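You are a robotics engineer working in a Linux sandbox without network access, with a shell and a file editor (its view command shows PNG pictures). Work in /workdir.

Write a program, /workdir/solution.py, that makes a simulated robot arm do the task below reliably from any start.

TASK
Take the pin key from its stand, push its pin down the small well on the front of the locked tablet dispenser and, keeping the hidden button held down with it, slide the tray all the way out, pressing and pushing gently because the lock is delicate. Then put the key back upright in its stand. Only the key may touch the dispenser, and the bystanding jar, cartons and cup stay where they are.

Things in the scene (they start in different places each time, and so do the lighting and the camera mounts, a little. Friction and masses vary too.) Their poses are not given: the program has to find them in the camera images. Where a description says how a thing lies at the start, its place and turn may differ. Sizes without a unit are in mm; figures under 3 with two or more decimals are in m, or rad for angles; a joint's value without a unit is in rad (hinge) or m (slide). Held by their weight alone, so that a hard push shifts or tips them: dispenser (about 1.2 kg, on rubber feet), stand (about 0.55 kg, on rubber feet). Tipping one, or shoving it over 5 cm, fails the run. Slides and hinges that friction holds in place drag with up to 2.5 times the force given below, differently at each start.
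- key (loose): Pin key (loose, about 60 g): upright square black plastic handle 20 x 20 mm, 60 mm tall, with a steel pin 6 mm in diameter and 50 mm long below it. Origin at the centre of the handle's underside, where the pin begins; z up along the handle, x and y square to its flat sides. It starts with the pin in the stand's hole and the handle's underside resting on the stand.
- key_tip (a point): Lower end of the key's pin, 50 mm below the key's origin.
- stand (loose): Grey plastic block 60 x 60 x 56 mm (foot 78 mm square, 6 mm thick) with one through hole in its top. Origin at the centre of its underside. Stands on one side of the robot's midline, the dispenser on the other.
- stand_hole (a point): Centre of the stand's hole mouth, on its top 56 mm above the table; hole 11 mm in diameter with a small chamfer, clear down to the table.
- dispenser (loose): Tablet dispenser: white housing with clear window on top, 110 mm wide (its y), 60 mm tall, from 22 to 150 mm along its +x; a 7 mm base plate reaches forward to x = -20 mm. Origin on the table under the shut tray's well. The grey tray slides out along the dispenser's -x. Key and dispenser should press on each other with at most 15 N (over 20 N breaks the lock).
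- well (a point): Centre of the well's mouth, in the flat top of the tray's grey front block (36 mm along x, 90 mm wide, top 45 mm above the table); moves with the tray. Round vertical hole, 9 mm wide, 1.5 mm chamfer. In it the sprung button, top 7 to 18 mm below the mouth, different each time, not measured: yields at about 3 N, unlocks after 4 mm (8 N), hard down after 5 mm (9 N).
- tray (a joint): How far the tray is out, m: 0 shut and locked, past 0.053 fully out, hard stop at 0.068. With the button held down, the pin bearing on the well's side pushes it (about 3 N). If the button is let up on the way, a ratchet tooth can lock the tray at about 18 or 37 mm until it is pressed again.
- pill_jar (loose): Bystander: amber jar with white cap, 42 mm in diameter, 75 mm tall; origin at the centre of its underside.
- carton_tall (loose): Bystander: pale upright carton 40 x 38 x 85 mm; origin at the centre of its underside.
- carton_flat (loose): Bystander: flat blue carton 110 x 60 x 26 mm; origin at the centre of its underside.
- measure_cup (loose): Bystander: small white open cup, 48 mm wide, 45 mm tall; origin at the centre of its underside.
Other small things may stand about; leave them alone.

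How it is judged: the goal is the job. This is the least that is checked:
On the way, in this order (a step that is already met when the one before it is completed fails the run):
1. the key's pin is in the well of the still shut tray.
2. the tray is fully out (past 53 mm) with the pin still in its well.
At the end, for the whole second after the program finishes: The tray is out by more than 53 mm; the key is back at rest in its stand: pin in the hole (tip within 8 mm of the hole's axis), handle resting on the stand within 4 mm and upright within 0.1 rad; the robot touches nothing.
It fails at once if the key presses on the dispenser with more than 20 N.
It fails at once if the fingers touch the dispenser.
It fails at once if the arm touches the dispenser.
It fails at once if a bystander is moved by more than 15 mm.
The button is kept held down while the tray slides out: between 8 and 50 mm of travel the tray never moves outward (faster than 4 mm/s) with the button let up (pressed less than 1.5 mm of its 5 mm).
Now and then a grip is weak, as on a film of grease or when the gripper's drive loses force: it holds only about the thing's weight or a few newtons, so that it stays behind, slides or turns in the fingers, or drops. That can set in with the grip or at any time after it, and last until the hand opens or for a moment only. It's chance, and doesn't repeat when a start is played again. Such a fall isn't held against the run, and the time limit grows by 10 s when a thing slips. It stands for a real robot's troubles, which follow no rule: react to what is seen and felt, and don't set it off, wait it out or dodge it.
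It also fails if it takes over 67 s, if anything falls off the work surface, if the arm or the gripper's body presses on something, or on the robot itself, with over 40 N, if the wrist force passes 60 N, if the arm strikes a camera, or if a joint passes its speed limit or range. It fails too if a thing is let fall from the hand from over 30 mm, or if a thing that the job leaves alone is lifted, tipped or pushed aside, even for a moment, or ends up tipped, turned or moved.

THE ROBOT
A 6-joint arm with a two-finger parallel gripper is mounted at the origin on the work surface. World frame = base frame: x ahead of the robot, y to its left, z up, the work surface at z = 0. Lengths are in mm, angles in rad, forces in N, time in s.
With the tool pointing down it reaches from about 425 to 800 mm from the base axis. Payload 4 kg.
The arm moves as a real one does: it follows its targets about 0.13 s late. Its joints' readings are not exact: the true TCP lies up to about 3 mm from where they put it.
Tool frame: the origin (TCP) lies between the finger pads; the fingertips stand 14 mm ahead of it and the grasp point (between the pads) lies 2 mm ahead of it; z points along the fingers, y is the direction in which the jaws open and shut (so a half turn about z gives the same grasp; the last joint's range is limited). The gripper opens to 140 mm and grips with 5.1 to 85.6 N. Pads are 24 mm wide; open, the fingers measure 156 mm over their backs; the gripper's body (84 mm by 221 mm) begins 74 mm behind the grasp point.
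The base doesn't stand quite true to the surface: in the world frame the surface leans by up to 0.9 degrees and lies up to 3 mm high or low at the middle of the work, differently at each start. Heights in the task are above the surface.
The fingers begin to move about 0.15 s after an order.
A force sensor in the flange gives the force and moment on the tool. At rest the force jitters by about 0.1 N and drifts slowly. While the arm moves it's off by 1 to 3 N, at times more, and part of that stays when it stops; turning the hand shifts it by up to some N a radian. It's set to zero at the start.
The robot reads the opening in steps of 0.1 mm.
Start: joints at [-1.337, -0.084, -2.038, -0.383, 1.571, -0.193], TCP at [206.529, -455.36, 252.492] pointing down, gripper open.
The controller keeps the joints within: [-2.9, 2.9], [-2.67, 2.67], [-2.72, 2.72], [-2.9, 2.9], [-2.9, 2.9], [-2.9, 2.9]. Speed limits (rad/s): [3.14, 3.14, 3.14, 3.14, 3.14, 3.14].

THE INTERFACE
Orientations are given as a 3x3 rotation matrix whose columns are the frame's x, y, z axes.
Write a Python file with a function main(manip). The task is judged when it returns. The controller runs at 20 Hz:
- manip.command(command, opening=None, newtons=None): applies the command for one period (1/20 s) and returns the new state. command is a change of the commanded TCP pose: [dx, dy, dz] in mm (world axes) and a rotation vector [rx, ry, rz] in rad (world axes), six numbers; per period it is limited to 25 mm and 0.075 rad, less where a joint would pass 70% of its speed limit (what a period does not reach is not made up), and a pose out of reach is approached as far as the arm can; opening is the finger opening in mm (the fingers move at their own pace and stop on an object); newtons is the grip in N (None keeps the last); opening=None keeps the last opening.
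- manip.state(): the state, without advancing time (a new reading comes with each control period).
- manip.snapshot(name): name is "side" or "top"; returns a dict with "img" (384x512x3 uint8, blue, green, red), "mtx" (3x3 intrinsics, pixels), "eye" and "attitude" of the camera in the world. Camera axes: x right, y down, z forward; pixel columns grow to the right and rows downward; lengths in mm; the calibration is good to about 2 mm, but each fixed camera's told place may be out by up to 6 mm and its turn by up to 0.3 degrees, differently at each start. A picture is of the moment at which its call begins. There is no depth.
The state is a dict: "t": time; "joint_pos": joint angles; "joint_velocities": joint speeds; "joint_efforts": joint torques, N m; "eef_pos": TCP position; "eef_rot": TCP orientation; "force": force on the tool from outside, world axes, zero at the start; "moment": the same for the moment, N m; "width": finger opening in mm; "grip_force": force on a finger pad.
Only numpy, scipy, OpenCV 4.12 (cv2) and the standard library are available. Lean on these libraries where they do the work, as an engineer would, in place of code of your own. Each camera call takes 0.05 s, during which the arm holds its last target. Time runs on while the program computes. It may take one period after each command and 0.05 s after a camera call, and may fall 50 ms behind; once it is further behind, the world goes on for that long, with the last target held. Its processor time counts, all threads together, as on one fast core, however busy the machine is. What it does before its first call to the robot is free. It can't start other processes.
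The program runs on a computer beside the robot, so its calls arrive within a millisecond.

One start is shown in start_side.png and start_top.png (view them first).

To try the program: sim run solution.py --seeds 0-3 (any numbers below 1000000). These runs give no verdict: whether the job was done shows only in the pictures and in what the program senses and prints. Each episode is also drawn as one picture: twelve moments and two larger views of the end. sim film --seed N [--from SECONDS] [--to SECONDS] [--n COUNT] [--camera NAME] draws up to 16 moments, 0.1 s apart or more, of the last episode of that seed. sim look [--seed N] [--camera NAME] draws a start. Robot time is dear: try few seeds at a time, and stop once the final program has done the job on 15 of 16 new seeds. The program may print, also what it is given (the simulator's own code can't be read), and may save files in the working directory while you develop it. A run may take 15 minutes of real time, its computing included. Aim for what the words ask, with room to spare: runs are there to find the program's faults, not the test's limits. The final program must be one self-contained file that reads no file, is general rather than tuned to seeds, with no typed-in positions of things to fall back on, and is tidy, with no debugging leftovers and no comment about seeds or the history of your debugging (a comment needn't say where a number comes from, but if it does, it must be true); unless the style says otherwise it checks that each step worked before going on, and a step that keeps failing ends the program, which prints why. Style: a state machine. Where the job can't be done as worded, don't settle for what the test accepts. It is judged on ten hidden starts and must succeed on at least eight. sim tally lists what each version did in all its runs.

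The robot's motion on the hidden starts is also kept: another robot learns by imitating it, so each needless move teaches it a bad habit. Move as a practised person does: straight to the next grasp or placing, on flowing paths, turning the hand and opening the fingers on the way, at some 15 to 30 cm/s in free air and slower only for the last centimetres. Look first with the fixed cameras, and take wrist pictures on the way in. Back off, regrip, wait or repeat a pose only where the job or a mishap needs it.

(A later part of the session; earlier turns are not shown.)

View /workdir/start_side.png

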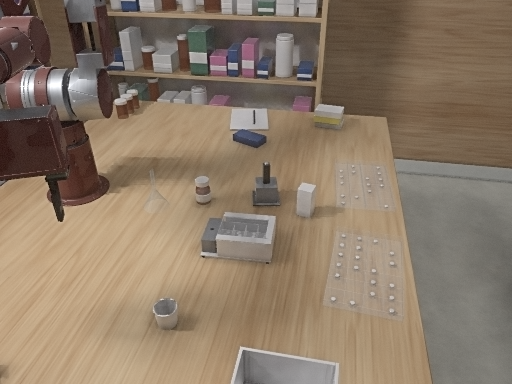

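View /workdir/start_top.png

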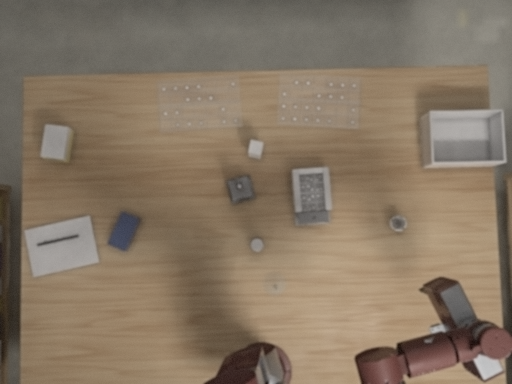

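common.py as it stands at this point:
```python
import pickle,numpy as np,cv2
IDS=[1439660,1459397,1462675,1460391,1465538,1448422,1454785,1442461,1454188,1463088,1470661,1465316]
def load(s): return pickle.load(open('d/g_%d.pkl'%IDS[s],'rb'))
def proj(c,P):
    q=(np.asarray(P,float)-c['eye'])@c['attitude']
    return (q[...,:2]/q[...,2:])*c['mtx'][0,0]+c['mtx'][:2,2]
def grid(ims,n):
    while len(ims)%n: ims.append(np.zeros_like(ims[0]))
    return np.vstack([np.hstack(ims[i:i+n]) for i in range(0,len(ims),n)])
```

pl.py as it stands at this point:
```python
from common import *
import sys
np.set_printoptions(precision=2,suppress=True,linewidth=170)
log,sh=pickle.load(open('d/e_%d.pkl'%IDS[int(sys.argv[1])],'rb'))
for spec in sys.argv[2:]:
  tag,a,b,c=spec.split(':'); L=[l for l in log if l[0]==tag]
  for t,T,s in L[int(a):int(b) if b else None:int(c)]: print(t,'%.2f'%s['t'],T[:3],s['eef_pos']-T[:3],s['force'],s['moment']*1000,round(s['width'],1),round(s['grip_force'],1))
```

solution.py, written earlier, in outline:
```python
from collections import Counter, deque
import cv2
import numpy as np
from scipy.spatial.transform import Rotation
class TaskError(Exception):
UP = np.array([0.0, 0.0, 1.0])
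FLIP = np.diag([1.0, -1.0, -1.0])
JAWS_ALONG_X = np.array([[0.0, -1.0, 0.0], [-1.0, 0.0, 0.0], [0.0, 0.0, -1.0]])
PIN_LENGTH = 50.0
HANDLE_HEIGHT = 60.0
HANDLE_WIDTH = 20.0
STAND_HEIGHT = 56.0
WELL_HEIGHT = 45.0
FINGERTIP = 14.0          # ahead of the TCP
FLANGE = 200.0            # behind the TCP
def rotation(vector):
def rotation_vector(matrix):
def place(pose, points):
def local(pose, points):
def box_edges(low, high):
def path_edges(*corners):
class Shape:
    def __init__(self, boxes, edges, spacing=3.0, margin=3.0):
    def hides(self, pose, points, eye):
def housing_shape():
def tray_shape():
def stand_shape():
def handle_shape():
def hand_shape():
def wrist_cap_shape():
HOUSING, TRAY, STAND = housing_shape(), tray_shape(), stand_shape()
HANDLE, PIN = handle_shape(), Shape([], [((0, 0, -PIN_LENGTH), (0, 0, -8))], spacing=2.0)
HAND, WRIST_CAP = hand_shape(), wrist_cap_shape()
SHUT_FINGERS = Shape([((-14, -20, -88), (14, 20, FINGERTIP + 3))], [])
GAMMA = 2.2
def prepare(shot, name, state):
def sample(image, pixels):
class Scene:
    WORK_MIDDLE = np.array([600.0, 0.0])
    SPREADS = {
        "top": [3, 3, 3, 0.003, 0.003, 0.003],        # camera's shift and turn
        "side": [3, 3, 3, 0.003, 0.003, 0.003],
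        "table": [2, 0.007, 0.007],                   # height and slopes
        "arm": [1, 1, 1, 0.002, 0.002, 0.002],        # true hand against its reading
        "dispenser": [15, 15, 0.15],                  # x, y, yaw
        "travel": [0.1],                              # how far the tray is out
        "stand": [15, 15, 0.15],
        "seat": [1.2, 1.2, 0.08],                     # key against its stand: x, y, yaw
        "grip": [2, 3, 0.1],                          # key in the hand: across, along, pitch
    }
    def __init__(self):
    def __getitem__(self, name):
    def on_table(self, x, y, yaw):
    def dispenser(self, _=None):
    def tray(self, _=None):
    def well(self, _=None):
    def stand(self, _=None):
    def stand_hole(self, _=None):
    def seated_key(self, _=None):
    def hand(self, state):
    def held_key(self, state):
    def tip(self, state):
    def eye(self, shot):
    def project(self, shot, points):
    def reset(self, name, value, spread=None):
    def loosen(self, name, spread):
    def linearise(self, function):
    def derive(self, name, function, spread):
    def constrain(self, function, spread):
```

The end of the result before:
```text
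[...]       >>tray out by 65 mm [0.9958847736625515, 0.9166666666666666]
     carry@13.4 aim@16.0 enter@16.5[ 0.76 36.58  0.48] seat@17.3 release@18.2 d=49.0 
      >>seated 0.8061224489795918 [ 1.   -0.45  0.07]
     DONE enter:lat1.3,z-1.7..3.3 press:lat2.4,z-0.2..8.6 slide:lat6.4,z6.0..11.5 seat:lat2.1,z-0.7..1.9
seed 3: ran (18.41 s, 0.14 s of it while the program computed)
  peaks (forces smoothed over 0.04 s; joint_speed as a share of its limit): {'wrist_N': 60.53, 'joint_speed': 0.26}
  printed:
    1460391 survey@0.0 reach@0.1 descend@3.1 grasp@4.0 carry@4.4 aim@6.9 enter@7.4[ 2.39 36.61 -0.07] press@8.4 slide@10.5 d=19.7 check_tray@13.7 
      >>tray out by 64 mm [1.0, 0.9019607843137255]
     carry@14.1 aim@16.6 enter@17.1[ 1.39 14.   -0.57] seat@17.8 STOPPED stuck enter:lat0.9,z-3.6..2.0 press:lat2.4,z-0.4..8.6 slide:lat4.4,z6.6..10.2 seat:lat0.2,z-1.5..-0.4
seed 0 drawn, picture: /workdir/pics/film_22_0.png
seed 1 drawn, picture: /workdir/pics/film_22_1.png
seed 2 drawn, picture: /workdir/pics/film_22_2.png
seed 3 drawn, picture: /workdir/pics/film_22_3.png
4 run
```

```bash
cd /workdir; cat > vk.py <<'E'
from common import *
import solution as S,sys
np.set_printoptions(precision=2,suppress=True,linewidth=170)
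ims=[]
for sd in sys.argv[1:]:
  i=int(sd); i=IDS[i] if i<100 else i
  log,sh=pickle.load(open('d/r_%d.pkl'%i,'rb'))
  first=S.prepare(sh[1][3],'side',sh[1][2])
  for tag,n,s,k,x,cov in sh:
    if n=='side' and tag in('aim',):
      sc=S.Scene(); sc.x=x.copy(); sc.cov=cov.copy(); p=S.prepare(k,n,s); g0=sc['grip']
      S.register_hand(sc,p); ok=S.locate_held_key(sc,p,first); print(sd,ok,g0*[1,1,100],sc['grip']*[1,1,100],sc['table']*[1,100,100],sc['arm'])
      ev=S.KeyEvidence(sc,p,first)
      c=np.rint(proj(k,s['eef_pos']+[0,0,-55])); r=36; K=400
      def cr(im): return cv2.resize(cv2.getRectSubPix(im,(2*r,2*r),tuple(c-.5)),(K,K),interpolation=cv2.INTER_CUBIC)
      im=cr(np.clip(255*(k['img']/255)**0.7,0,255).astype(np.uint8))
      for q in sc.project(p,S.place(sc.held_key(s),np.vstack([S.HANDLE.points[::2],S.PIN.points[::4]]))):
        cv2.circle(im,tuple(np.rint((q-c+r+.5)*K/2/r-.5).astype(int)),1,(0,255,0),-1)
      e=np.dstack([0*ev.pin,(ev.handle+1)*127,(ev.pin+1)*85]).astype(np.uint8)
      ims+=[im,cr(e)]
cv2.imwrite('pics/o.png',grid(ims,4))
E
python3 vk.py 0 1 2 3; cat > pl.py <<'E'
from common import *
import sys
np.set_printoptions(precision=2,suppress=True,linewidth=170)
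i=int(sys.argv[1]); log,sh=pickle.load(open('d/r_%d.pkl'%(IDS[i] if i<100 else i),'rb'))
a,b,c=map(float,sys.argv[2:5])
for t,T,s,F,x in [l for l in log if a<=l[2]['t']<=b][::int(c)]: print(t,'%.2f'%s['t'],s['eef_pos'],s['eef_pos']-T[:3],F,round(s['width'],1),round(s['grip_force'],1))
E
python3 pl.py 1 7.3 10 2; python3 pl.py 0 7 13.4 2
```

View /workdir/pics/o.png

View /workdir/pics/film_22_0.png

```text
0 True [-0.32 38.13 -0.07] [ 0.45 36.25  0.15] [ 1.68 -0.94  0.76] [ 0.27  0.49 -0.1   0.    0.   -0.  ]
0 True [ 0.5  36.22  0.12] [ -0.79  67.8  -57.94] [ 1.65 -0.84  0.75] [ 0.81  0.65 -0.64  0.   -0.   -0.  ]
1 True [ 0.56 39.17  0.06] [ 1.39 39.86  0.21] [-1.88 -1.17  0.23] [-0.2   0.68 -0.2   0.    0.    0.  ]
2 True [ 0.26 37.7   0.  ] [ 0.49 35.65  0.32] [-2.04 -0.1   1.14] [ 0.15  1.05  0.61  0.   -0.    0.  ]
2 True [ 0.46 35.67  0.33] [ 0.76 36.58  0.48] [-2.28  0.1   1.04] [ 0.61  1.82  0.16  0.   -0.    0.  ]
3 True [ 1.18 38.38  0.07] [ 2.39 36.61 -0.07] [-1.56  0.7   0.19] [ 0.69  0.39 -0.03  0.   -0.    0.  ]
3 True [ 2.49 36.53 -0.13] [ 1.39 14.   -0.57] [-1.36  0.8   0.26] [ 0.62  0.46 -0.27  0.   -0.    0.  ]
carry 7.34 [ 521.91 -302.93  177.24] [ 0.04  0.36 11.03] [-0.02 -0.75  0.67] 20.3 40.0
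aim 7.49 [ 522.38 -303.59  167.37] [ 0.6  -0.34  8.18] [ 0.02 -0.36  0.39] 20.3 40.0
aim 7.59 [ 522.58 -303.89  160.58] [ 0.89 -0.74  7.01] [ 0.1  -0.53  1.45] 20.3 40.0
aim 7.69 [ 521.97 -303.31  153.14] [ 0.42 -0.39  6.71] [-0.02 -0.39  0.18] 20.3 40.0
aim 7.79 [ 522.33 -303.43  146.89] [ 0.93 -0.75  7.5 ] [ 0.03 -0.51  1.97] 20.3 40.0
enter 7.89 [ 521.65 -302.71  139.14] [ 0.31 -0.13  3.  ] [ 0.02 -0.   -0.23] 20.3 40.0
enter 7.99 [ 521.31 -302.33  134.68] [-0.02  0.25 -0.53] [-0.08  0.1  -0.85] 20.3 40.0
enter 8.09 [ 521.87 -302.71  134.09] [ 0.55 -0.13 -0.32] [-0.06  0.04 -0.77] 20.3 40.0
enter 8.19 [ 522.22 -302.97  133.88] [ 0.91 -0.4   0.27] [-0.2   0.11  0.45] 20.3 40.0
enter 8.29 [ 522.54 -303.23  133.69] [ 1.27 -0.67  0.51] [-0.63  0.48  2.62] 20.3 40.0
enter 8.39 [ 522.67 -303.33  133.53] [ 1.52 -0.86 -0.05] [-1.15  0.83  5.51] 20.3 39.9
enter 8.49 [ 522.63 -303.29  133.5 ] [ 1.61 -0.92 -0.48] [-1.14  0.75  6.23] 20.3 39.9
enter 8.59 [ 522.55 -303.23  133.51] [ 1.65 -0.95 -0.87] [-0.97  0.7   6.5 ] 20.3 40.0
enter 8.69 [ 522.37 -303.07  133.62] [ 1.53 -0.84 -1.16] [-0.62  0.45  5.29] 20.3 40.0
enter 7.00 [529.62 186.34 132.86] [ 0.07  0.58 -0.85] [-0.07  0.02  0.04] 22.7 39.9
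enter 7.10 [529.57 186.33 131.96] [ 0.03  0.57 -0.96] [-0.06  0.02 -0.17] 22.7 39.9
press 7.20 [529.53 186.32 131.08] [-0.    0.56 -0.68] [-0.04 -0.01 -0.22] 22.7 39.9
press 7.30 [529.6  186.34 130.07] [ 0.09  0.56 -0.19] [-0.03 -0.02 -0.71] 22.7 39.9
press 7.40 [529.48 186.31 128.49] [-0.02  0.52 -0.27] [ 0.05 -0.03  0.09] 22.7 39.9
press 7.50 [529.42 186.33 126.93] [-0.06  0.53 -0.33] [ 0.01 -0.03 -0.38] 22.7 39.9
press 7.60 [529.42 186.4  125.45] [-0.06  0.58 -0.31] [ 0.02 -0.03 -0.14] 22.7 39.9
press 7.70 [529.41 186.41 123.97] [-0.05  0.58 -0.3 ] [ 0.06 -0.04 -0.33] 22.7 39.9
press 7.80 [529.39 186.44 122.48] [-0.05  0.61 -0.29] [ 0.05 -0.02 -0.52] 22.7 39.9
press 7.90 [530.08 186.67 121.91] [0.69 0.83 0.45] [-0.95 -0.03  2.63] 22.7 39.9
press 8.00 [530.03 186.63 120.6 ] [ 0.73  0.78 -0.05] [-0.87 -0.04  3.69] 22.7 39.9
press 8.10 [530.03 186.64 119.77] [ 0.79  0.79 -0.2 ] [-0.86 -0.06  4.61] 22.7 39.9
press 8.20 [529.97 186.62 119.07] [ 0.81  0.78 -0.38] [-0.78 -0.06  5.89] 22.7 39.9
press 8.30 [530.02 186.66 118.63] [ 0.91  0.82 -0.38] [-0.84 -0.08  6.78] 22.7 39.9
press 8.40 [530.04 186.67 118.28] [ 1.03  0.83 -0.4 ] [-1.02 -0.05  7.45] 22.7 39.9
press 8.50 [530.03 186.67 118.02] [ 1.14  0.84 -0.38] [-1.07 -0.08  7.69] 22.7 39.9
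press 8.60 [530.   186.67 117.83] [ 1.23  0.84 -0.31] [-1.05 -0.    7.4 ] 22.7 39.9
press 8.70 [529.97 186.67 117.65] [ 1.31  0.84 -0.23] [-1.05 -0.03  7.5 ] 22.7 39.9
press 8.80 [529.93 186.68 117.49] [ 1.37  0.86 -0.14] [-0.99 -0.12  7.68] 22.7 39.9
press 8.90 [529.9  186.68 117.33] [ 1.44  0.87 -0.05] [-0.98 -0.11  7.87] 22.7 39.9
press 9.00 [529.87 186.67 117.16] [1.5  0.88 0.02] [-0.91 -0.16  8.3 ] 22.7 39.9
press 9.10 [529.91 186.7  117.08] [1.63 0.92 0.19] [-0.96 -0.18  8.64] 22.7 39.9
slide 9.20 [529.94 186.73 117.04] [1.96 0.91 0.1 ] [-1.27 -0.14  9.44] 22.7 39.9
slide 9.30 [529.85 186.73 117.01] [ 2.55  0.74 -0.03] [-1.14 -0.21 10.15] 22.7 39.9
slide 9.40 [529.53 186.68 116.99] [ 3.29  0.38 -0.2 ] [-0.67 -0.4  11.01] 22.7 39.9
slide 9.50 [528.78 186.49 117.09] [ 3.97 -0.26 -0.21] [ 1.   -0.91  9.33] 22.7 39.9
slide 9.60 [527.73 186.49 117.31] [ 4.72 -0.85  0.03] [ 2.48 -1.04  7.86] 22.6 40.0
slide 9.70 [526.72 186.2  117.76] [ 5.89 -1.88  0.53] [ 5.17 -1.88  6.69] 22.6 40.1
slide 9.80 [525.26 186.12 118.03] [ 5.41 -2.28  0.97] [ 7.37 -2.76  5.12] 22.4 40.1
slide 9.90 [524.11 186.35 118.02] [ 5.3  -2.25  1.08] [ 7.   -3.62  6.61] 22.4 40.1
slide 10.00 [523.16 186.61 118.02] [ 5.76 -2.34  1.18] [ 7.09 -3.55  6.65] 22.4 40.1
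slide 10.10 [521.91 186.98 118.01] [ 6.28 -2.47  1.28] [ 7.16 -3.41  6.28] 22.4 40.1
slide 10.20 [520.3  187.47 118.  ] [ 6.67 -2.57  1.35] [ 7.28 -3.37  6.46] 22.4 40.1
slide 10.30 [518.43 188.07 118.  ] [ 6.82 -2.57  1.43] [ 7.27 -3.34  7.01] 22.4 40.1
slide 10.40 [516.49 188.72 118.  ] [ 6.88 -2.53  1.49] [ 7.25 -3.24  6.7 ] 22.4 40.1
slide 10.50 [514.53 189.37 118.  ] [ 6.95 -2.5   1.57] [ 7.32 -3.16  6.59] 22.4 40.1
slide 10.60 [512.56 190.04 118.  ] [ 7.02 -2.47  1.61] [ 7.3  -3.08  7.2 ] 22.4 40.1
slide 10.70 [510.57 190.7  118.01] [ 7.06 -2.45  1.64] [ 7.33 -3.09  7.62] 22.4 40.1
slide 10.80 [508.54 191.41 118.01] [ 7.1  -2.4   1.67] [ 7.26 -3.01  7.61] 22.4 40.1
slide 10.90 [506.5  192.1  118.01] [ 7.22 -2.42  1.7 ] [ 7.2  -2.88  7.23] 22.4 40.1
slide 11.00 [504.41 192.79 118.01] [ 7.19 -2.4   1.75] [ 7.32 -2.89  6.97] 22.4 40.1
slide 11.10 [502.37 193.49 118.  ] [ 7.18 -2.38  1.82] [ 7.39 -2.82  7.09] 22.4 40.2
slide 11.20 [500.38 194.18 118.  ] [ 7.21 -2.35  1.88] [ 7.4  -2.85  6.76] 22.4 40.2
slide 11.30 [498.42 194.87 118.  ] [ 7.28 -2.33  1.93] [ 7.37 -2.9   7.33] 22.4 40.2
slide 11.40 [496.42 195.57 118.  ] [ 7.37 -2.33  1.96] [ 7.34 -2.85  7.42] 22.4 40.2
slide 11.50 [494.39 196.27 118.  ] [ 7.39 -2.31  2.  ] [ 7.39 -2.81  7.11] 22.4 40.2
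slide 11.60 [492.36 196.97 118.  ] [ 7.39 -2.28  2.04] [ 7.35 -2.82  7.75] 22.4 40.1
slide 11.70 [490.34 197.7  118.  ] [ 7.48 -2.26  2.03] [ 7.31 -2.79  8.41] 22.4 40.1
slide 11.80 [488.25 198.41 118.  ] [ 7.55 -2.28  2.03] [ 7.24 -2.72  8.04] 22.4 40.1
slide 11.90 [486.13 199.12 118.  ] [ 7.47 -2.26  2.04] [ 7.42 -2.76  7.9 ] 22.4 40.2
slide 12.00 [484.07 199.83 118.01] [ 7.41 -2.22  2.08] [ 7.45 -2.75  7.2 ] 22.4 40.2
slide 12.10 [482.09 200.52 118.01] [ 7.45 -2.21  2.13] [ 7.4  -2.75  7.18] 22.4 40.2
slide 12.20 [480.12 201.21 118.01] [ 7.49 -2.2   2.15] [ 7.45 -2.76  7.67] 22.4 40.2
slide 12.30 [478.12 201.91 118.  ] [ 7.54 -2.19  2.15] [ 7.41 -2.69  7.91] 22.4 40.2
slide 12.40 [476.08 202.64 118.01] [ 7.58 -2.18  2.17] [ 7.36 -2.66  7.84] 22.4 40.1
slide 12.50 [474.   203.38 118.01] [ 7.65 -2.17  2.16] [ 7.26 -2.7   8.31] 22.4 40.1
slide 12.60 [471.88 204.12 118.01] [ 7.65 -2.15  2.15] [ 7.34 -2.65  8.38] 22.4 40.1
slide 12.70 [469.75 204.87 118.02] [ 7.49 -2.09  2.15] [ 7.3  -2.6   8.12] 22.4 40.1
slide 12.80 [467.77 205.58 118.03] [ 6.68 -1.77  2.16] [ 7.25 -2.55  8.33] 22.4 40.1
check_tray 12.90 [466.45 206.06 118.02] [ 4.94 -1.14  2.16] [ 7.19 -2.57  8.06] 22.4 40.1
check_tray 13.00 [466.28 206.16 118.02] [ 3.36 -0.52  2.16] [ 6.87 -2.58  8.1 ] 22.4 40.1
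check_tray 13.10 [466.73 206.37 118.01] [2.41 0.23 2.15] [ 6.26 -2.58  7.83] 22.4 40.1
check_tray 13.20 [467.3  206.45 117.51] [1.8  0.88 1.65] [ 3.92 -2.01  8.41] 22.4 40.0
check_tray 13.30 [467.83 206.47 117.06] [1.66 1.27 1.2 ] [ 2.23 -1.31  8.57] 22.4 40.0
```

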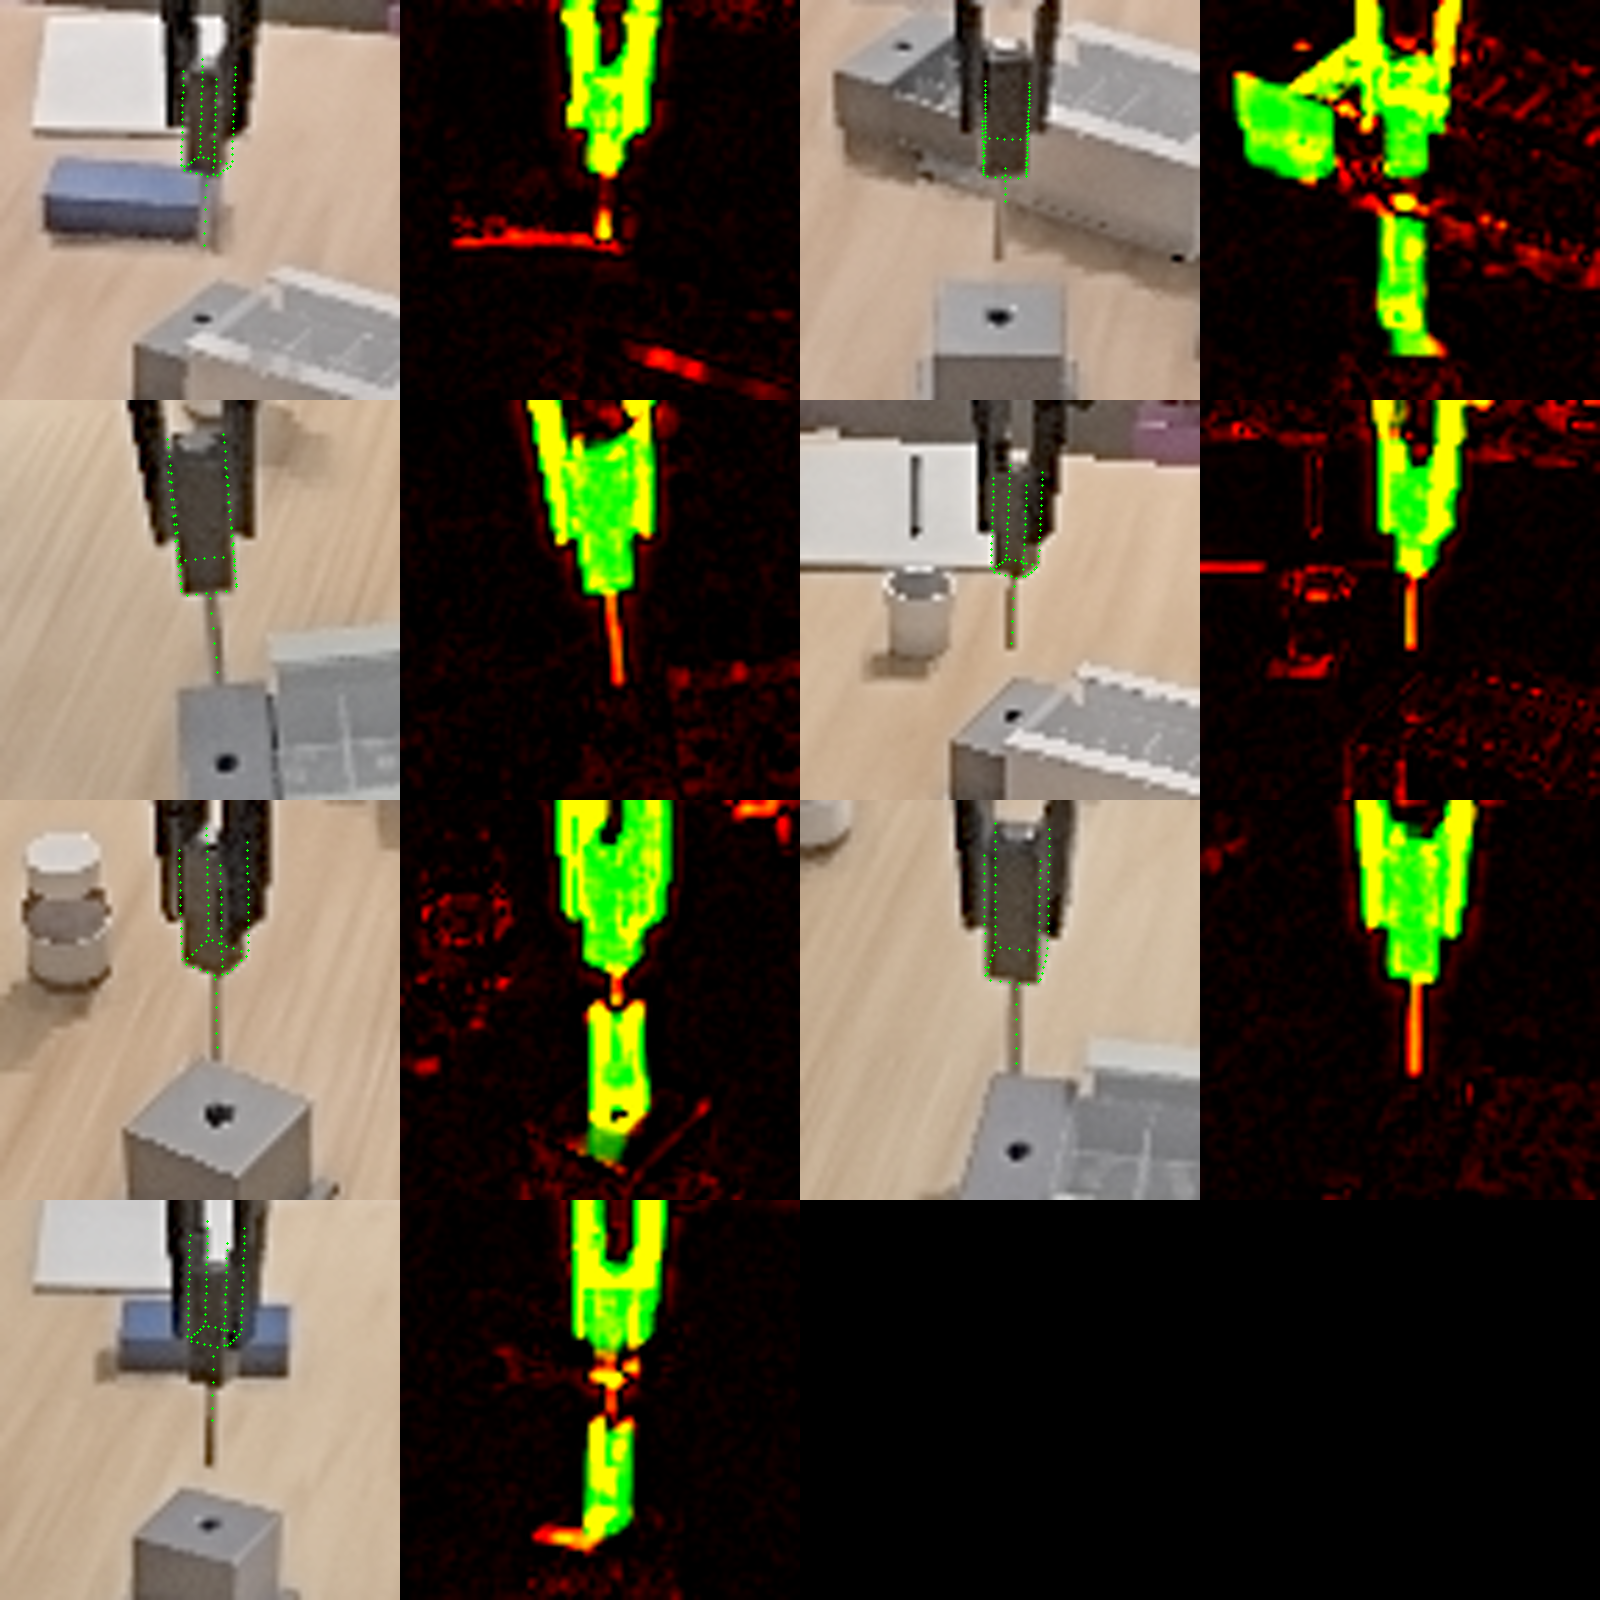

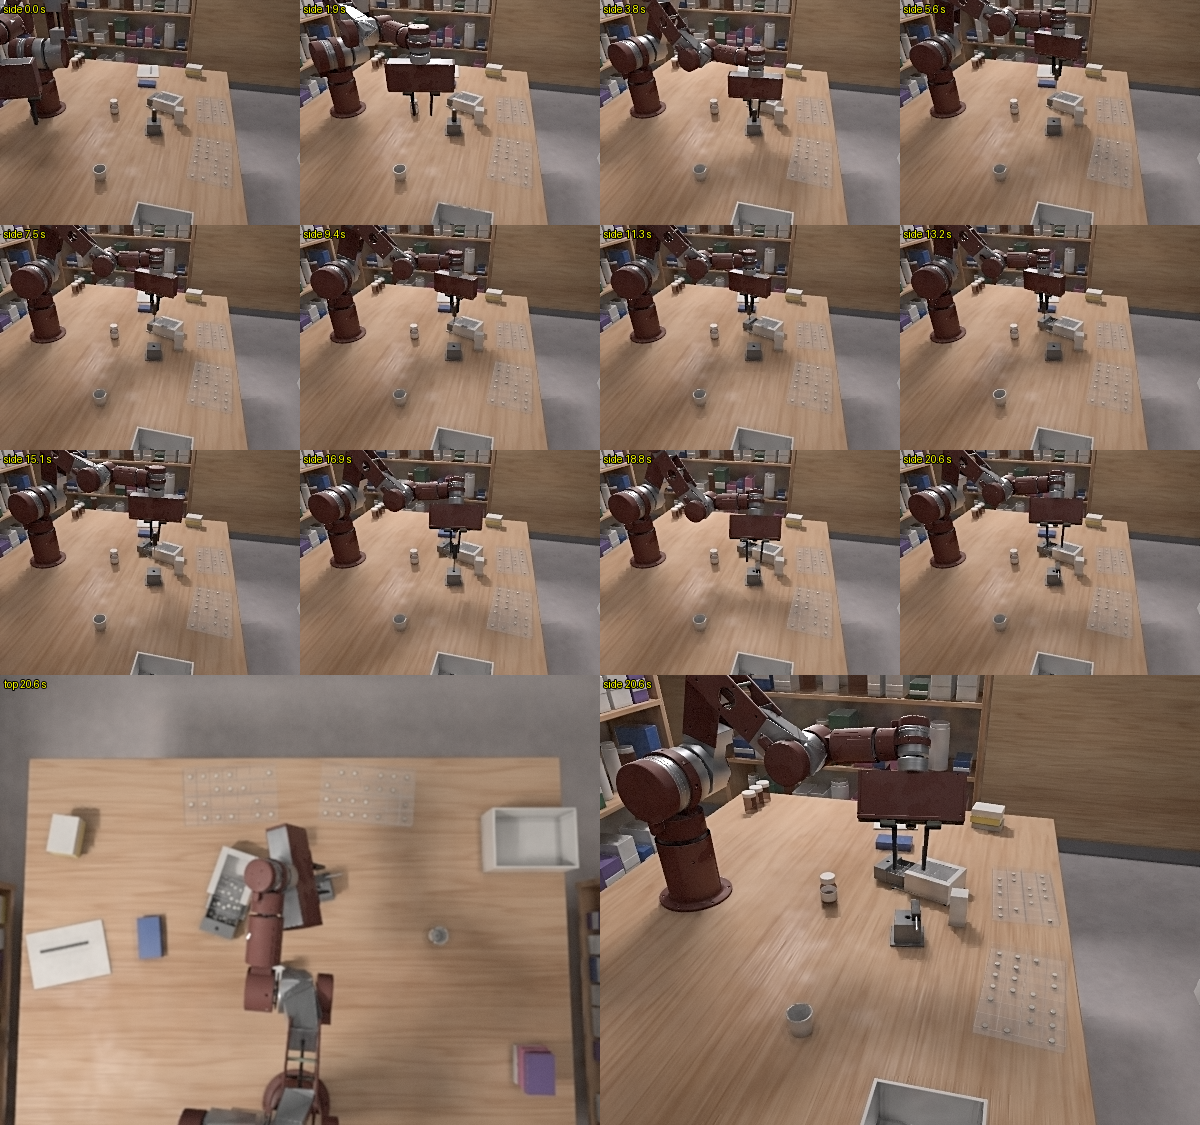

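```bash
cd /workdir; cat > cal.py <<'E'
from common import *
import solution as S,glob
np.set_printoptions(precision=2,suppress=True,linewidth=170)
def sel(p,ax,f): 
    b=np.zeros_like(p); b[:,ax]=f; return b
B={}
def add(name,shape,fn,s=2.): B[name]=(shape,fn,s)
near=lambda a,v:(abs(a-v)<.6)*1.
hz=S.HAND.boxes[0]
add('hand_hx',S.HAND,lambda p:sel(p,0,p[:,0]/26))
add('hand_cx',S.HAND,lambda p:sel(p,0,1))
add('hand_hy',S.HAND,lambda p:sel(p,1,p[:,1]/110))
add('hand_top',S.HAND,lambda p:sel(p,2,(p[:,2]<-180)*1.))
add('hand_bot',S.HAND,lambda p:sel(p,2,(p[:,2]>-92)*1.))
add('hand_hx_top',S.HAND,lambda p:sel(p,0,(p[:,2]<-186)*p[:,0]/26))
add('hand_hy_top',S.HAND,lambda p:sel(p,1,(p[:,2]<-186)*p[:,1]/110))
add('cap_r',S.WRIST_CAP,lambda p:p*[1,1,0]/31.5)
add('cap_z',S.WRIST_CAP,lambda p:sel(p,2,1),4)
add('win_hw',S.HOUSING,lambda p:sel(p,1,near(abs(p[:,1]),37)*np.sign(p[:,1])*(p[:,0]<136)))
add('win_back',S.HOUSING,lambda p:sel(p,0,(abs(p[:,0]-134)<2)*(abs(p[:,1])<38)*1.))
add('h_hw',S.HOUSING,lambda p:sel(p,1,near(abs(p[:,1]),55)*np.sign(p[:,1])),.5)
add('h_back',S.HOUSING,lambda p:sel(p,0,near(p[:,0],150)),.5)
add('h_top',S.HOUSING,lambda p:sel(p,2,near(p[:,2],60)),.5)
add('handle_hw',S.HANDLE,lambda p:p*[1,1,0]/10)
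add('handle_bot',S.HANDLE,lambda p:sel(p,2,(p[:,2]<1.9)*1.))
add('stand_hw',S.STAND,lambda p:p*[1,1,0]/30,.5)
add('stand_top',S.STAND,lambda p:sel(p,2,near(p[:,2],56)),.5)
names=list(B)+['capspot_z','f_top','f_side','k_top','k_side']
S.Scene.SPREADS['dims']=[B[n][2] for n in B]+[2,.5,.5,2,2]
def pixels(self,scene,points):
    d=scene['dims']; k=id(points)
    if getattr(self,'_k',None) is not points:
        self._k=points; self._b=[(i,B[n][1](points)) for i,n in enumerate(B) if B[n][0] is self.shape]
    q=points+sum(d[i]*b for i,b in self._b)
    return scene.project(self.shot,S.place(self.pose(self.shot['state']),q))
def pixels2(self,scene,points):
    return pixels(self,scene,points)
oc=S.Outline.choose_points; op=S.Outline.pixels
def choose(self,scene):
    S.Outline.pixels=op; oc(self,scene); S.Outline.pixels=pixels
S.Outline.choose_points=choose
S.Spot.pixel=lambda self,sc: sc.project(self.shot,S.place(self.pose(self.shot['state']),self.point+(self.sign>0)*S.UP*sc['dims'][len(B)]))
opj=S.Scene.project
def pj(self,shot,P):
    c=shot['mtx'][:2,2]; u=opj(self,shot,P)-c; d=self['dims']; j=shot['name']=='side'
    return c+u*(1+d[len(B)+1+j]/100+d[len(B)+3+j]/100*np.sum(u*u,-1,keepdims=True)/440**2)
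S.Scene.project=pj
data=collections=None
import collections
runs=collections.defaultdict(list)
for f in glob.glob('d/[ghre]_*.pkl'):
    i=f[4:-4]; D=pickle.load(open(f,'rb'))
    if f[2]=='g': L=[[('top',D['s'],D['top'][0]),('side',D['s'],D['side'][0])]]
    elif f[2]=='h': L=[[(n,k['s'],k[n]) for n in('top','side')] for k in D[1]]
    else:
        sh=[x for x in D[1] if x[0] in('start','survey','descend','carry','aim','hover','wellhover','out')]
        L=[];cur=[]
        for x in sh:
            if cur and x[2]['t']-cur[-1][1]['t']>.4: L.append(cur);cur=[]
            cur.append((x[1],x[2],x[3]))
        L.append(cur)
    if not runs[i]: runs[i].append(L[0])
    runs[i]+=L[1:]
n=len(names); prior=np.diag(1/np.square(S.Scene.SPREADS['dims'])); mu=np.zeros(n)
for it in range(3):
  Hs=prior.copy(); g=np.zeros(n); C0=np.linalg.inv(prior)*.25
  for i,L in runs.items():
    sc=S.Scene(); ix=sc.index['dims']; sc.x[ix]=mu; sc.cov[np.ix_(ix,ix)]=C0
    P=[S.prepare(k,nm,s) for nm,s,k in L[0]]; S.find_things(sc,P[0],P[1])
    for grp in L[1:]:
        sc.reset('arm',0,[.7,.7,.7,.0015,.0015,.0015])
        for nm,s,k in grp: S.register_hand(sc,S.prepare(k,nm,s))
    Hi=np.linalg.inv(sc.cov[np.ix_(ix,ix)]); Hs+=Hi-np.linalg.inv(C0); g+=Hi@sc['dims']-np.linalg.inv(C0)@mu
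    if it==2: print(i,len(L),sc['top']*[1,1,1,1e3,1e3,1e3],sc['side']*[1,1,1,1e3,1e3,1e3],sc['table']*[1,100,100],sc['dispenser'],sc['seat'])
  mu=np.linalg.solve(Hs,g)
  print(' '.join('%s=%.2f(%.2f)'%z for z in zip(names,mu,np.sqrt(np.diag(np.linalg.inv(Hs))))))
E
OMP_NUM_THREADS=1 OPENBLAS_NUM_THREADS=1 python3 cal.py
```

```text
hand_hx=-0.40(0.16) hand_cx=0.25(0.26) hand_hy=-0.60(0.14) hand_top=0.26(0.76) hand_bot=-1.86(0.76) hand_hx_top=-0.06(0.21) hand_hy_top=-0.45(0.10) cap_r=0.11(0.07) cap_z=0.48(1.51) win_hw=-0.06(0.10) win_back=0.25(0.21) h_hw=0.32(0.11) h_back=0.06(0.21) h_top=-0.37(0.16) handle_hw=-0.24(0.09) handle_bot=0.21(0.36) stand_hw=0.08(0.06) stand_top=0.57(0.26) capspot_z=-1.98(1.70) f_top=0.05(0.16) f_side=-0.46(0.15) k_top=-0.38(1.04) k_side=2.52(0.66)
hand_hx=-0.41(0.16) hand_cx=0.34(0.26) hand_hy=-0.57(0.14) hand_top=0.16(0.76) hand_bot=-1.99(0.76) hand_hx_top=-0.05(0.21) hand_hy_top=-0.47(0.10) cap_r=0.42(0.07) cap_z=1.91(1.52) win_hw=-0.07(0.10) win_back=0.29(0.21) h_hw=0.36(0.11) h_back=0.08(0.21) h_top=-0.38(0.16) handle_hw=-0.24(0.09) handle_bot=0.23(0.36) stand_hw=0.10(0.06) stand_top=0.65(0.26) capspot_z=-1.92(1.71) f_top=-0.03(0.16) f_side=-0.53(0.15) k_top=0.71(1.03) k_side=2.99(0.66)
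1459397 9 [ 2.33 -4.86  0.49 -4.6  -0.7  -2.59] [-2.69 -0.06  0.11  2.35  1.94  0.39] [-1.59 -1.23  0.01] [ 518.6  -302.18    0.31] [-0.26  0.05 -0.03]
1448422 1 [ 0.34 -1.37 -1.17 -1.58 -0.7   2.17] [-0.37  1.14 -0.11 -2.28  0.7  -2.3 ] [0.57 0.04 1.4 ] [ 420.38 -153.02   -0.15] [-0.36 -0.56 -0.01]
1442461 1 [-0.76 -0.22  1.33 -0.63  0.32  1.88] [ 0.63  0.04 -1.85 -2.39  0.45 -2.56] [0.23 0.3  0.53] [ 562.85 -105.54   -0.19] [-0.43  0.52 -0.05]
1439660 10 [-4.18 -2.56  2.05 -0.35  1.4   2.3 ] [-3.34  2.53 -0.83 -1.65  0.21 -1.83] [ 2.45 -0.75  0.86] [527.79 188.37  -0.34] [ 0.55  1.45 -0.01]
1465316 1 [ 0.93  0.55  0.67  1.07 -1.39 -0.49] [-1.16 -0.54  0.55 -0.72  1.45  1.78] [-0.54  0.34  0.33] [435.92 154.    -0.33] [0.15 0.61 0.01]
1454188 1 [ 0.11  0.33 -1.14 -0.12  0.05  0.72] [-0.26  0.15  1.61  1.66 -0.57 -0.61] [-0.21 -0.53  0.32] [425.99 334.97   0.2 ] [ 0.79  0.57 -0.03]
1462675 7 [-2.26 -0.29  0.98 -1.64  4.01 -1.52] [-4.64 -2.79 -0.6  -1.29  6.84 -3.61] [-0.59 -0.1   1.27] [553.23 252.31  -0.29] [-0.17  0.89 -0.03]
1470661 1 [ 0.17  0.59  0.22  0.82 -0.13  0.84] [-0.22 -0.42 -2.61 -3.41 -0.85 -0.72] [ 1.06 -0.27  0.4 ] [568.09 204.68  -0.25] [0.38 0.81 0.  ]
1463088 1 [-1.5  -0.82 -2.11 -0.02  1.73  1.11] [ 2.14  0.56  1.56  1.21 -1.3  -3.47] [ 0.25 -0.5  -0.34] [ 485.85 -218.86    0.2 ] [ 0.64 -2.39 -0.03]
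1460391 7 [ 2.37  2.49  1.45 -0.23  3.35 -2.08] [-2.85 -2.77  0.35  3.68  4.37 -0.56] [-1.3   0.84 -0.25] [ 560.53 -265.06    0.05] [-0.36 -0.38  0.01]
1454785 1 [ 0.7   0.77  0.7   1.33 -1.23 -1.06] [-0.92 -0.48 -1.59 -1.78 -0.07  2.13] [ 0.4  -0.3  -0.13] [450.02 265.08  -0.09] [ 0.07  0.4  -0.06]
1465538 1 [ 0.99  0.31 -0.11  0.09 -1.01  2.5 ] [-1.53  0.1  -0.36 -0.61 -0.81 -1.14] [ 0.21 -0.77  0.38] [585.84 122.99  -0.29] [-0.14  0.87  0.04]
hand_hx=-0.42(0.16) hand_cx=0.37(0.26) hand_hy=-0.56(0.14) hand_top=0.11(0.76) hand_bot=-2.02(0.76) hand_hx_top=-0.04(0.21) hand_hy_top=-0.45(0.10) cap_r=0.89(0.07) cap_z=3.97(1.51) win_hw=-0.08(0.10) win_back=0.30(0.21) h_hw=0.36(0.11) h_back=0.10(0.21) h_top=-0.39(0.16) handle_hw=-0.25(0.09) handle_bot=0.25(0.36) stand_hw=0.10(0.06) stand_top=0.67(0.26) capspot_z=-1.81(1.71) f_top=-0.13(0.16) f_side=-0.55(0.15) k_top=2.22(1.03) k_side=3.07(0.66)
```

```bash
cd /workdir; cat > k.py <<'E'
from common import *
import solution as S
from scipy.optimize import minimize_scalar
np.set_printoptions(precision=2,suppress=True,linewidth=170)
def fitk(pts,c):
    def res(k):
        u=pts-c; q=u/(1+k*np.sum(u*u,1,keepdims=True)/440**2); q=q-q.mean(0); return q@np.linalg.svd(q,full_matrices=False)[2][1]
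    r=minimize_scalar(lambda k:np.sum(np.log1p((res(k)/.2)**2)),bounds=(-.2,.2),method='bounded'); return r.x*100,np.median(abs(res(r.x)))
for s in range(12):
    d=load(s); out=[]
    for n,a,b in (('top',(1000,-600),(1000,600)),('side',(1000,-420),(1000,550))):
        c=d[n][0]; im=cv2.GaussianBlur((np.mean([k['img'] for k in d[n]],0)/255).astype(np.float32)**2.2,(0,0),.7); ch=im[...,2]-im[...,0]
        P=np.linspace(a+(0,),b+(0,),150); px=proj(c,P); px=px[px[:,1]<378]; t=px[-1]-px[0]; nn=np.array([-t[1],t[0]])/np.linalg.norm(t)
        o=np.arange(-25,25,.1); g=abs(np.gradient(cv2.GaussianBlur(S.sample(ch,px[:,None]+o[:,None]*nn),(0,0),6,sigmaY=.01),axis=1))
        out+=[fitk(px+o[g.argmax(1)][:,None]*nn,c['mtx'][:2,2])]
    print(s,np.array(out).ravel())
E
python3 k.py
```

```text
0 [-1.11  0.08 20.    0.98]
1 [-0.17  0.08 20.    0.69]
2 [-0.56  0.11 13.35  0.18]
3 [ 0.03  0.08 16.66  0.21]
4 [-0.46  0.12 20.    0.76]
5 [-1.19  0.09 20.    2.55]
6 [-0.95  0.17 20.    0.16]
7 [-0.35  0.13 20.    0.2 ]
8 [-1.64  0.13 20.    0.29]
9 [-0.58  0.14 20.    3.19]
10 [-0.83  0.09 20.    0.33]
11 [-0.15  0.06 11.28  0.15]
```

```bash
cd /workdir; cat > k2.py <<'E'
exec(open('k.py').read().split('for s in range')[0])
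for s in range(12):
    d=load(s); c=d['side'][0]; im=cv2.GaussianBlur((np.mean([k['img'] for k in d['side']],0)/255).astype(np.float32)**2.2,(0,0),.7); ch=im[...,2]-im[...,0]
    px=proj(c,np.linspace((1000,-420,0),(1000,350,0),120)); px=px[px[:,1]<378]; t=px[-1]-px[0]; nn=np.array([-t[1],t[0]])/np.linalg.norm(t)
    o=np.arange(-25,25,.1); g=abs(np.gradient(cv2.GaussianBlur(S.sample(ch,px[:,None]+o[:,None]*nn),(0,0),6,sigmaY=.01),axis=1))
    print(s,fitk(px+o[g.argmax(1)][:,None]*nn,c['mtx'][:2,2]),o[g.argmax(1)][::10])
E
python3 k2.py
```

```text
0 (np.float64(19.999375770533405), np.float64(1.3723700805161048)) [ 21.5 -24.2 -24.  -23.9 -23.9 -23.  -21.7 -20.5 -19.2 -18.3 -17.6 -16.8]
1 (np.float64(19.999375770533405), np.float64(0.9367143744256399)) [-23.9 -24.1 -24.  -24.  -23.8 -23.3 -22.1 -21.1 -20.2 -19.1 -18.1 -17.3]
2 (np.float64(19.999375770533405), np.float64(0.17085968117205746)) [-23.9 -23.5 -23.7 -22.4 -21.3 -20.1 -19.1 -18.5 -17.1 -16.6 -15.6 -15. ]
3 (np.float64(19.999375770533405), np.float64(0.16863637260813047)) [-24.1 -24.  -23.8 -23.1 -22.3 -21.1 -20.  -19.1 -18.  -17.2 -16.4 -15.7]
4 (np.float64(19.999375770533405), np.float64(1.102689567000041)) [-18.2 -24.1 -24.  -23.9 -24.  -23.8 -22.7 -22.  -21.  -20.  -19.  -18.4]
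5 (np.float64(19.999375770533405), np.float64(3.334986601016425)) [  7.1 -24.2 -24.  -24.  -23.9 -23.2 -21.6 -20.6 -19.2 -18.4 -17.5 -16.7]
6 (np.float64(19.999375770533405), np.float64(0.1897316760549072)) [-24.1 -24.  -23.9 -23.8 -22.5 -21.4 -20.3 -19.2 -18.7 -18.  -16.8 -16.1]
7 (np.float64(19.999375770533405), np.float64(0.22451340024960678)) [-23.9 -24.1 -24.  -23.8 -23.4 -22.3 -21.  -20.1 -19.1 -18.3 -17.5 -16.9]
8 (np.float64(19.999375770533405), np.float64(0.45313213055268464)) [-16.1 -24.1 -24.  -24.  -23.8 -22.9 -21.6 -20.7 -19.8 -19.  -18.1 -17.4]
9 (np.float64(19.999375770533405), np.float64(2.677916868338524)) [ -7.6 -16.2 -24.  -24.1 -23.7 -23.3 -23.7 -23.4 -22.1 -21.1 -20.3 -19.7]
10 (np.float64(19.999375770533405), np.float64(0.6400240309625052)) [-24.  -24.1 -24.  -24.  -23.8 -23.1 -21.9 -20.9 -19.8 -18.9 -18.  -17. ]
11 (np.float64(17.742015878362743), np.float64(0.19681323906007353)) [-24.  -24.  -24.  -23.3 -22.4 -21.4 -20.3 -19.5 -18.7 -18.  -17.3 -16.7]
```

```bash
cd /workdir; sed -i 's/(1000,-420,0),(1000,350,0)/(955,-450,0),(955,650,0)/; s/-25,25/-12,12/' k2.py; python3 k2.py
```

```text
0 (np.float64(2.664269160730828), np.float64(0.09727347346347134)) [-5.6 -5.2 -4.6 -4.3 -3.6 -3.2 -2.9 -2.6 -2.4 -2.3 -1.9 -1.8]
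1 (np.float64(1.5731810468537382), np.float64(0.09199504725212973)) [-5.9 -5.1 -4.5 -4.2 -3.9 -3.9 -3.7 -3.  -2.8 -2.5 -2.3 -2.2]
2 (np.float64(1.2559952929015585), np.float64(0.07965725554819282)) [-2.4 -2.3 -1.9 -1.7 -1.5 -1.7 -0.9 -0.8 -0.7 -0.8 -0.5 -0.5]
3 (np.float64(0.6560548108701525), np.float64(0.06317872844566164)) [-3.4 -2.7 -2.2 -2.4 -2.  -1.8 -1.6 -1.4 -1.3 -1.1 -1.  -0.9]
4 (np.float64(1.4048007464906493), np.float64(0.09441612949356176)) [-6.  -5.6 -5.3 -5.2 -4.7 -4.5 -4.4 -3.8 -4.1 -3.8 -3.7 -3.4]
5 (np.float64(2.5562930511411652), np.float64(0.11029062183465663)) [-5.8 -5.  -4.4 -4.5 -3.8 -3.4 -2.8 -2.7 -2.4 -2.1 -1.9 -1.7]
6 (np.float64(-0.1829055284902638), np.float64(0.1029356394577774)) [-3.9 -3.2 -3.  -2.5 -2.4 -2.2 -2.3 -1.8 -1.6 -1.6 -1.3 -1.1]
7 (np.float64(-1.78728391340537), np.float64(0.07456891580283412)) [-5.1 -4.5 -4.3 -3.9 -3.5 -3.3 -3.1 -2.8 -2.7 -2.5 -2.5 -2.3]
8 (np.float64(-0.7690444794332458), np.float64(0.07101854649470707)) [-5.4 -5.1 -4.3 -4.1 -3.7 -3.6 -3.5 -3.1 -3.  -3.2 -2.5 -2.6]
9 (np.float64(2.878694325968513), np.float64(0.1195787941459619)) [-7.1 -6.7 -6.3 -6.8 -6.  -5.8 -5.4 -5.1 -5.  -4.9 -4.8 -4.7]
10 (np.float64(0.5273294072322022), np.float64(0.08810444892550365)) [-5.9 -5.2 -4.6 -4.3 -4.  -3.8 -3.3 -2.8 -2.8 -2.6 -2.5 -2.3]
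11 (np.float64(0.5058000287978047), np.float64(0.07394885114580416)) [-2.5 -2.4 -2.4 -2.6 -2.4 -2.5 -2.2 -2.3 -2.4 -2.5 -2.3 -2.4]
```

```bash
cd /workdir; sed -i 's/+\[2,.5,.5,2,2\]/+[1,.1,.1,.01,.01]/; s/for it in range(3)/for it in range(4)/; s/it==2/it==3/' cal.py; sed -i "s/lambda p:sel(p,2,1),4/lambda p:sel(p,2,1),1.5/" cal.py; OMP_NUM_THREADS=1 OPENBLAS_NUM_THREADS=1 python3 cal.py
```

```text
hand_hx=-0.43(0.16) hand_cx=0.19(0.25) hand_hy=-0.65(0.12) hand_top=0.39(0.73) hand_bot=-1.56(0.74) hand_hx_top=-0.03(0.21) hand_hy_top=-0.43(0.10) cap_r=0.17(0.07) cap_z=0.68(1.03) win_hw=-0.07(0.09) win_back=0.10(0.18) h_hw=0.31(0.09) h_back=-0.11(0.17) h_top=-0.39(0.16) handle_hw=-0.25(0.08) handle_bot=0.15(0.36) stand_hw=0.05(0.06) stand_top=0.50(0.26) capspot_z=-0.54(0.95) f_top=0.04(0.08) f_side=-0.11(0.08) k_top=0.00(0.01) k_side=0.00(0.01)
hand_hx=-0.39(0.16) hand_cx=0.31(0.25) hand_hy=-0.68(0.12) hand_top=0.24(0.73) hand_bot=-1.82(0.74) hand_hx_top=-0.08(0.21) hand_hy_top=-0.46(0.10) cap_r=0.54(0.07) cap_z=1.64(1.03) win_hw=-0.06(0.09) win_back=0.09(0.18) h_hw=0.36(0.09) h_back=-0.14(0.17) h_top=-0.40(0.16) handle_hw=-0.24(0.08) handle_bot=0.19(0.36) stand_hw=0.05(0.06) stand_top=0.59(0.26) capspot_z=-0.48(0.95) f_top=0.02(0.08) f_side=-0.13(0.08) k_top=0.00(0.01) k_side=0.00(0.01)
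hand_hx=-0.43(0.16) hand_cx=0.15(0.25) hand_hy=-0.65(0.12) hand_top=0.14(0.73) hand_bot=-1.89(0.74) hand_hx_top=-0.03(0.21) hand_hy_top=-0.43(0.10) cap_r=1.24(0.07) cap_z=3.17(1.03) win_hw=-0.04(0.09) win_back=0.11(0.18) h_hw=0.38(0.09) h_back=-0.13(0.17) h_top=-0.39(0.16) handle_hw=-0.26(0.08) handle_bot=0.20(0.36) stand_hw=0.05(0.06) stand_top=0.60(0.25) capspot_z=-0.45(0.95) f_top=-0.01(0.08) f_side=-0.14(0.08) k_top=0.00(0.01) k_side=0.00(0.01)
1459397 9 [ 2.59 -4.99  0.69 -4.46 -0.45 -2.51] [-2.31 -1.09  1.28  1.98  2.    0.5 ] [-1.52 -1.31 -0.06] [ 518.62 -301.99    0.31] [-0.24  0.15 -0.03]
1448422 1 [ 0.31 -1.26 -1.37 -1.39 -0.62  2.01] [-0.33  0.99 -0.03 -2.16  0.73 -2.13] [0.62 0.07 1.29] [ 420.43 -152.84   -0.15] [-0.38 -0.54 -0.01]
1442461 1 [-0.8   0.    1.47 -0.37  0.38  1.87] [ 0.67 -0.23 -1.62 -2.27  0.39 -2.52] [0.07 0.28 0.52] [ 562.71 -104.78   -0.19] [-0.49  0.47 -0.05]
1439660 10 [-1.22 -2.16  7.96 -0.96  3.95  2.15] [-3.22  1.54 -0.17 -1.25 -0.17 -1.81] [ 3.08 -0.69  0.7 ] [527.93 188.2   -0.34] [ 0.55  1.16 -0.01]
1465316 1 [ 0.83  0.99  0.55  1.72 -1.25 -0.28] [-1.05 -1.1   1.14 -0.4   1.55  1.7 ] [-0.75  0.38  0.24] [435.75 155.27  -0.33] [0.18 0.66 0.02]
1454188 1 [ 0.09  0.99 -2.28  0.31  0.06  1.16] [-0.22 -0.64  2.24  2.36 -0.3  -0.86] [ 0.02 -0.53  0.25] [425.8  336.46   0.2 ] [ 0.8   0.48 -0.05]
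1462675 7 [-2.32 -0.41  0.66 -1.51  4.01 -1.47] [-4.13 -4.61  1.18 -1.63  6.74 -3.52] [-0.79 -0.01  1.18] [553.2  252.03  -0.29] [-0.2   0.99 -0.03]
1470661 1 [ 0.16  0.76 -0.06  0.98 -0.04  0.98] [-0.18 -0.65 -2.34 -3.2  -0.78 -0.82] [ 1.07 -0.21  0.39] [567.96 205.01  -0.25] [0.5  0.86 0.  ]
1463088 1 [-1.6  -0.45 -2.61  0.65  1.93  0.95] [ 2.25  0.15  2.1   1.5  -1.18 -3.26] [ 0.23 -0.46 -0.44] [ 485.62 -217.84    0.2 ] [ 0.63 -2.29 -0.04]
1460391 7 [ 2.69  3.09  2.74 -0.56  3.54 -2.03] [-2.63 -3.62  1.43  3.44  4.01 -0.5 ] [-1.04  0.84 -0.34] [ 560.75 -265.07    0.05] [-0.43 -0.34  0.01]
1454785 1 [ 0.6   1.17  0.48  1.79 -1.16 -0.9 ] [-0.82 -0.96 -1.14 -1.5   0.04  2.01] [ 0.3  -0.28 -0.17] [449.92 265.98  -0.09] [ 0.08  0.41 -0.06]
1465538 1 [ 0.94  0.53 -0.14  0.36 -0.86  2.77] [-1.46 -0.2  -0.08 -0.4  -0.84 -1.39] [ 0.1  -0.75  0.32] [585.75 123.55  -0.29] [-0.15  0.86  0.04]
hand_hx=-0.46(0.16) hand_cx=0.10(0.25) hand_hy=-0.64(0.12) hand_top=0.04(0.73) hand_bot=-1.97(0.74) hand_hx_top=-0.01(0.21) hand_hy_top=-0.42(0.10) cap_r=1.60(0.07) cap_z=4.07(1.03) win_hw=-0.04(0.09) win_back=0.13(0.18) h_hw=0.39(0.09) h_back=-0.12(0.17) h_top=-0.39(0.16) handle_hw=-0.25(0.08) handle_bot=0.22(0.36) stand_hw=0.06(0.06) stand_top=0.61(0.25) capspot_z=-0.46(0.96) f_top=-0.02(0.08) f_side=-0.15(0.08) k_top=0.00(0.01) k_side=0.00(0.01)
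```

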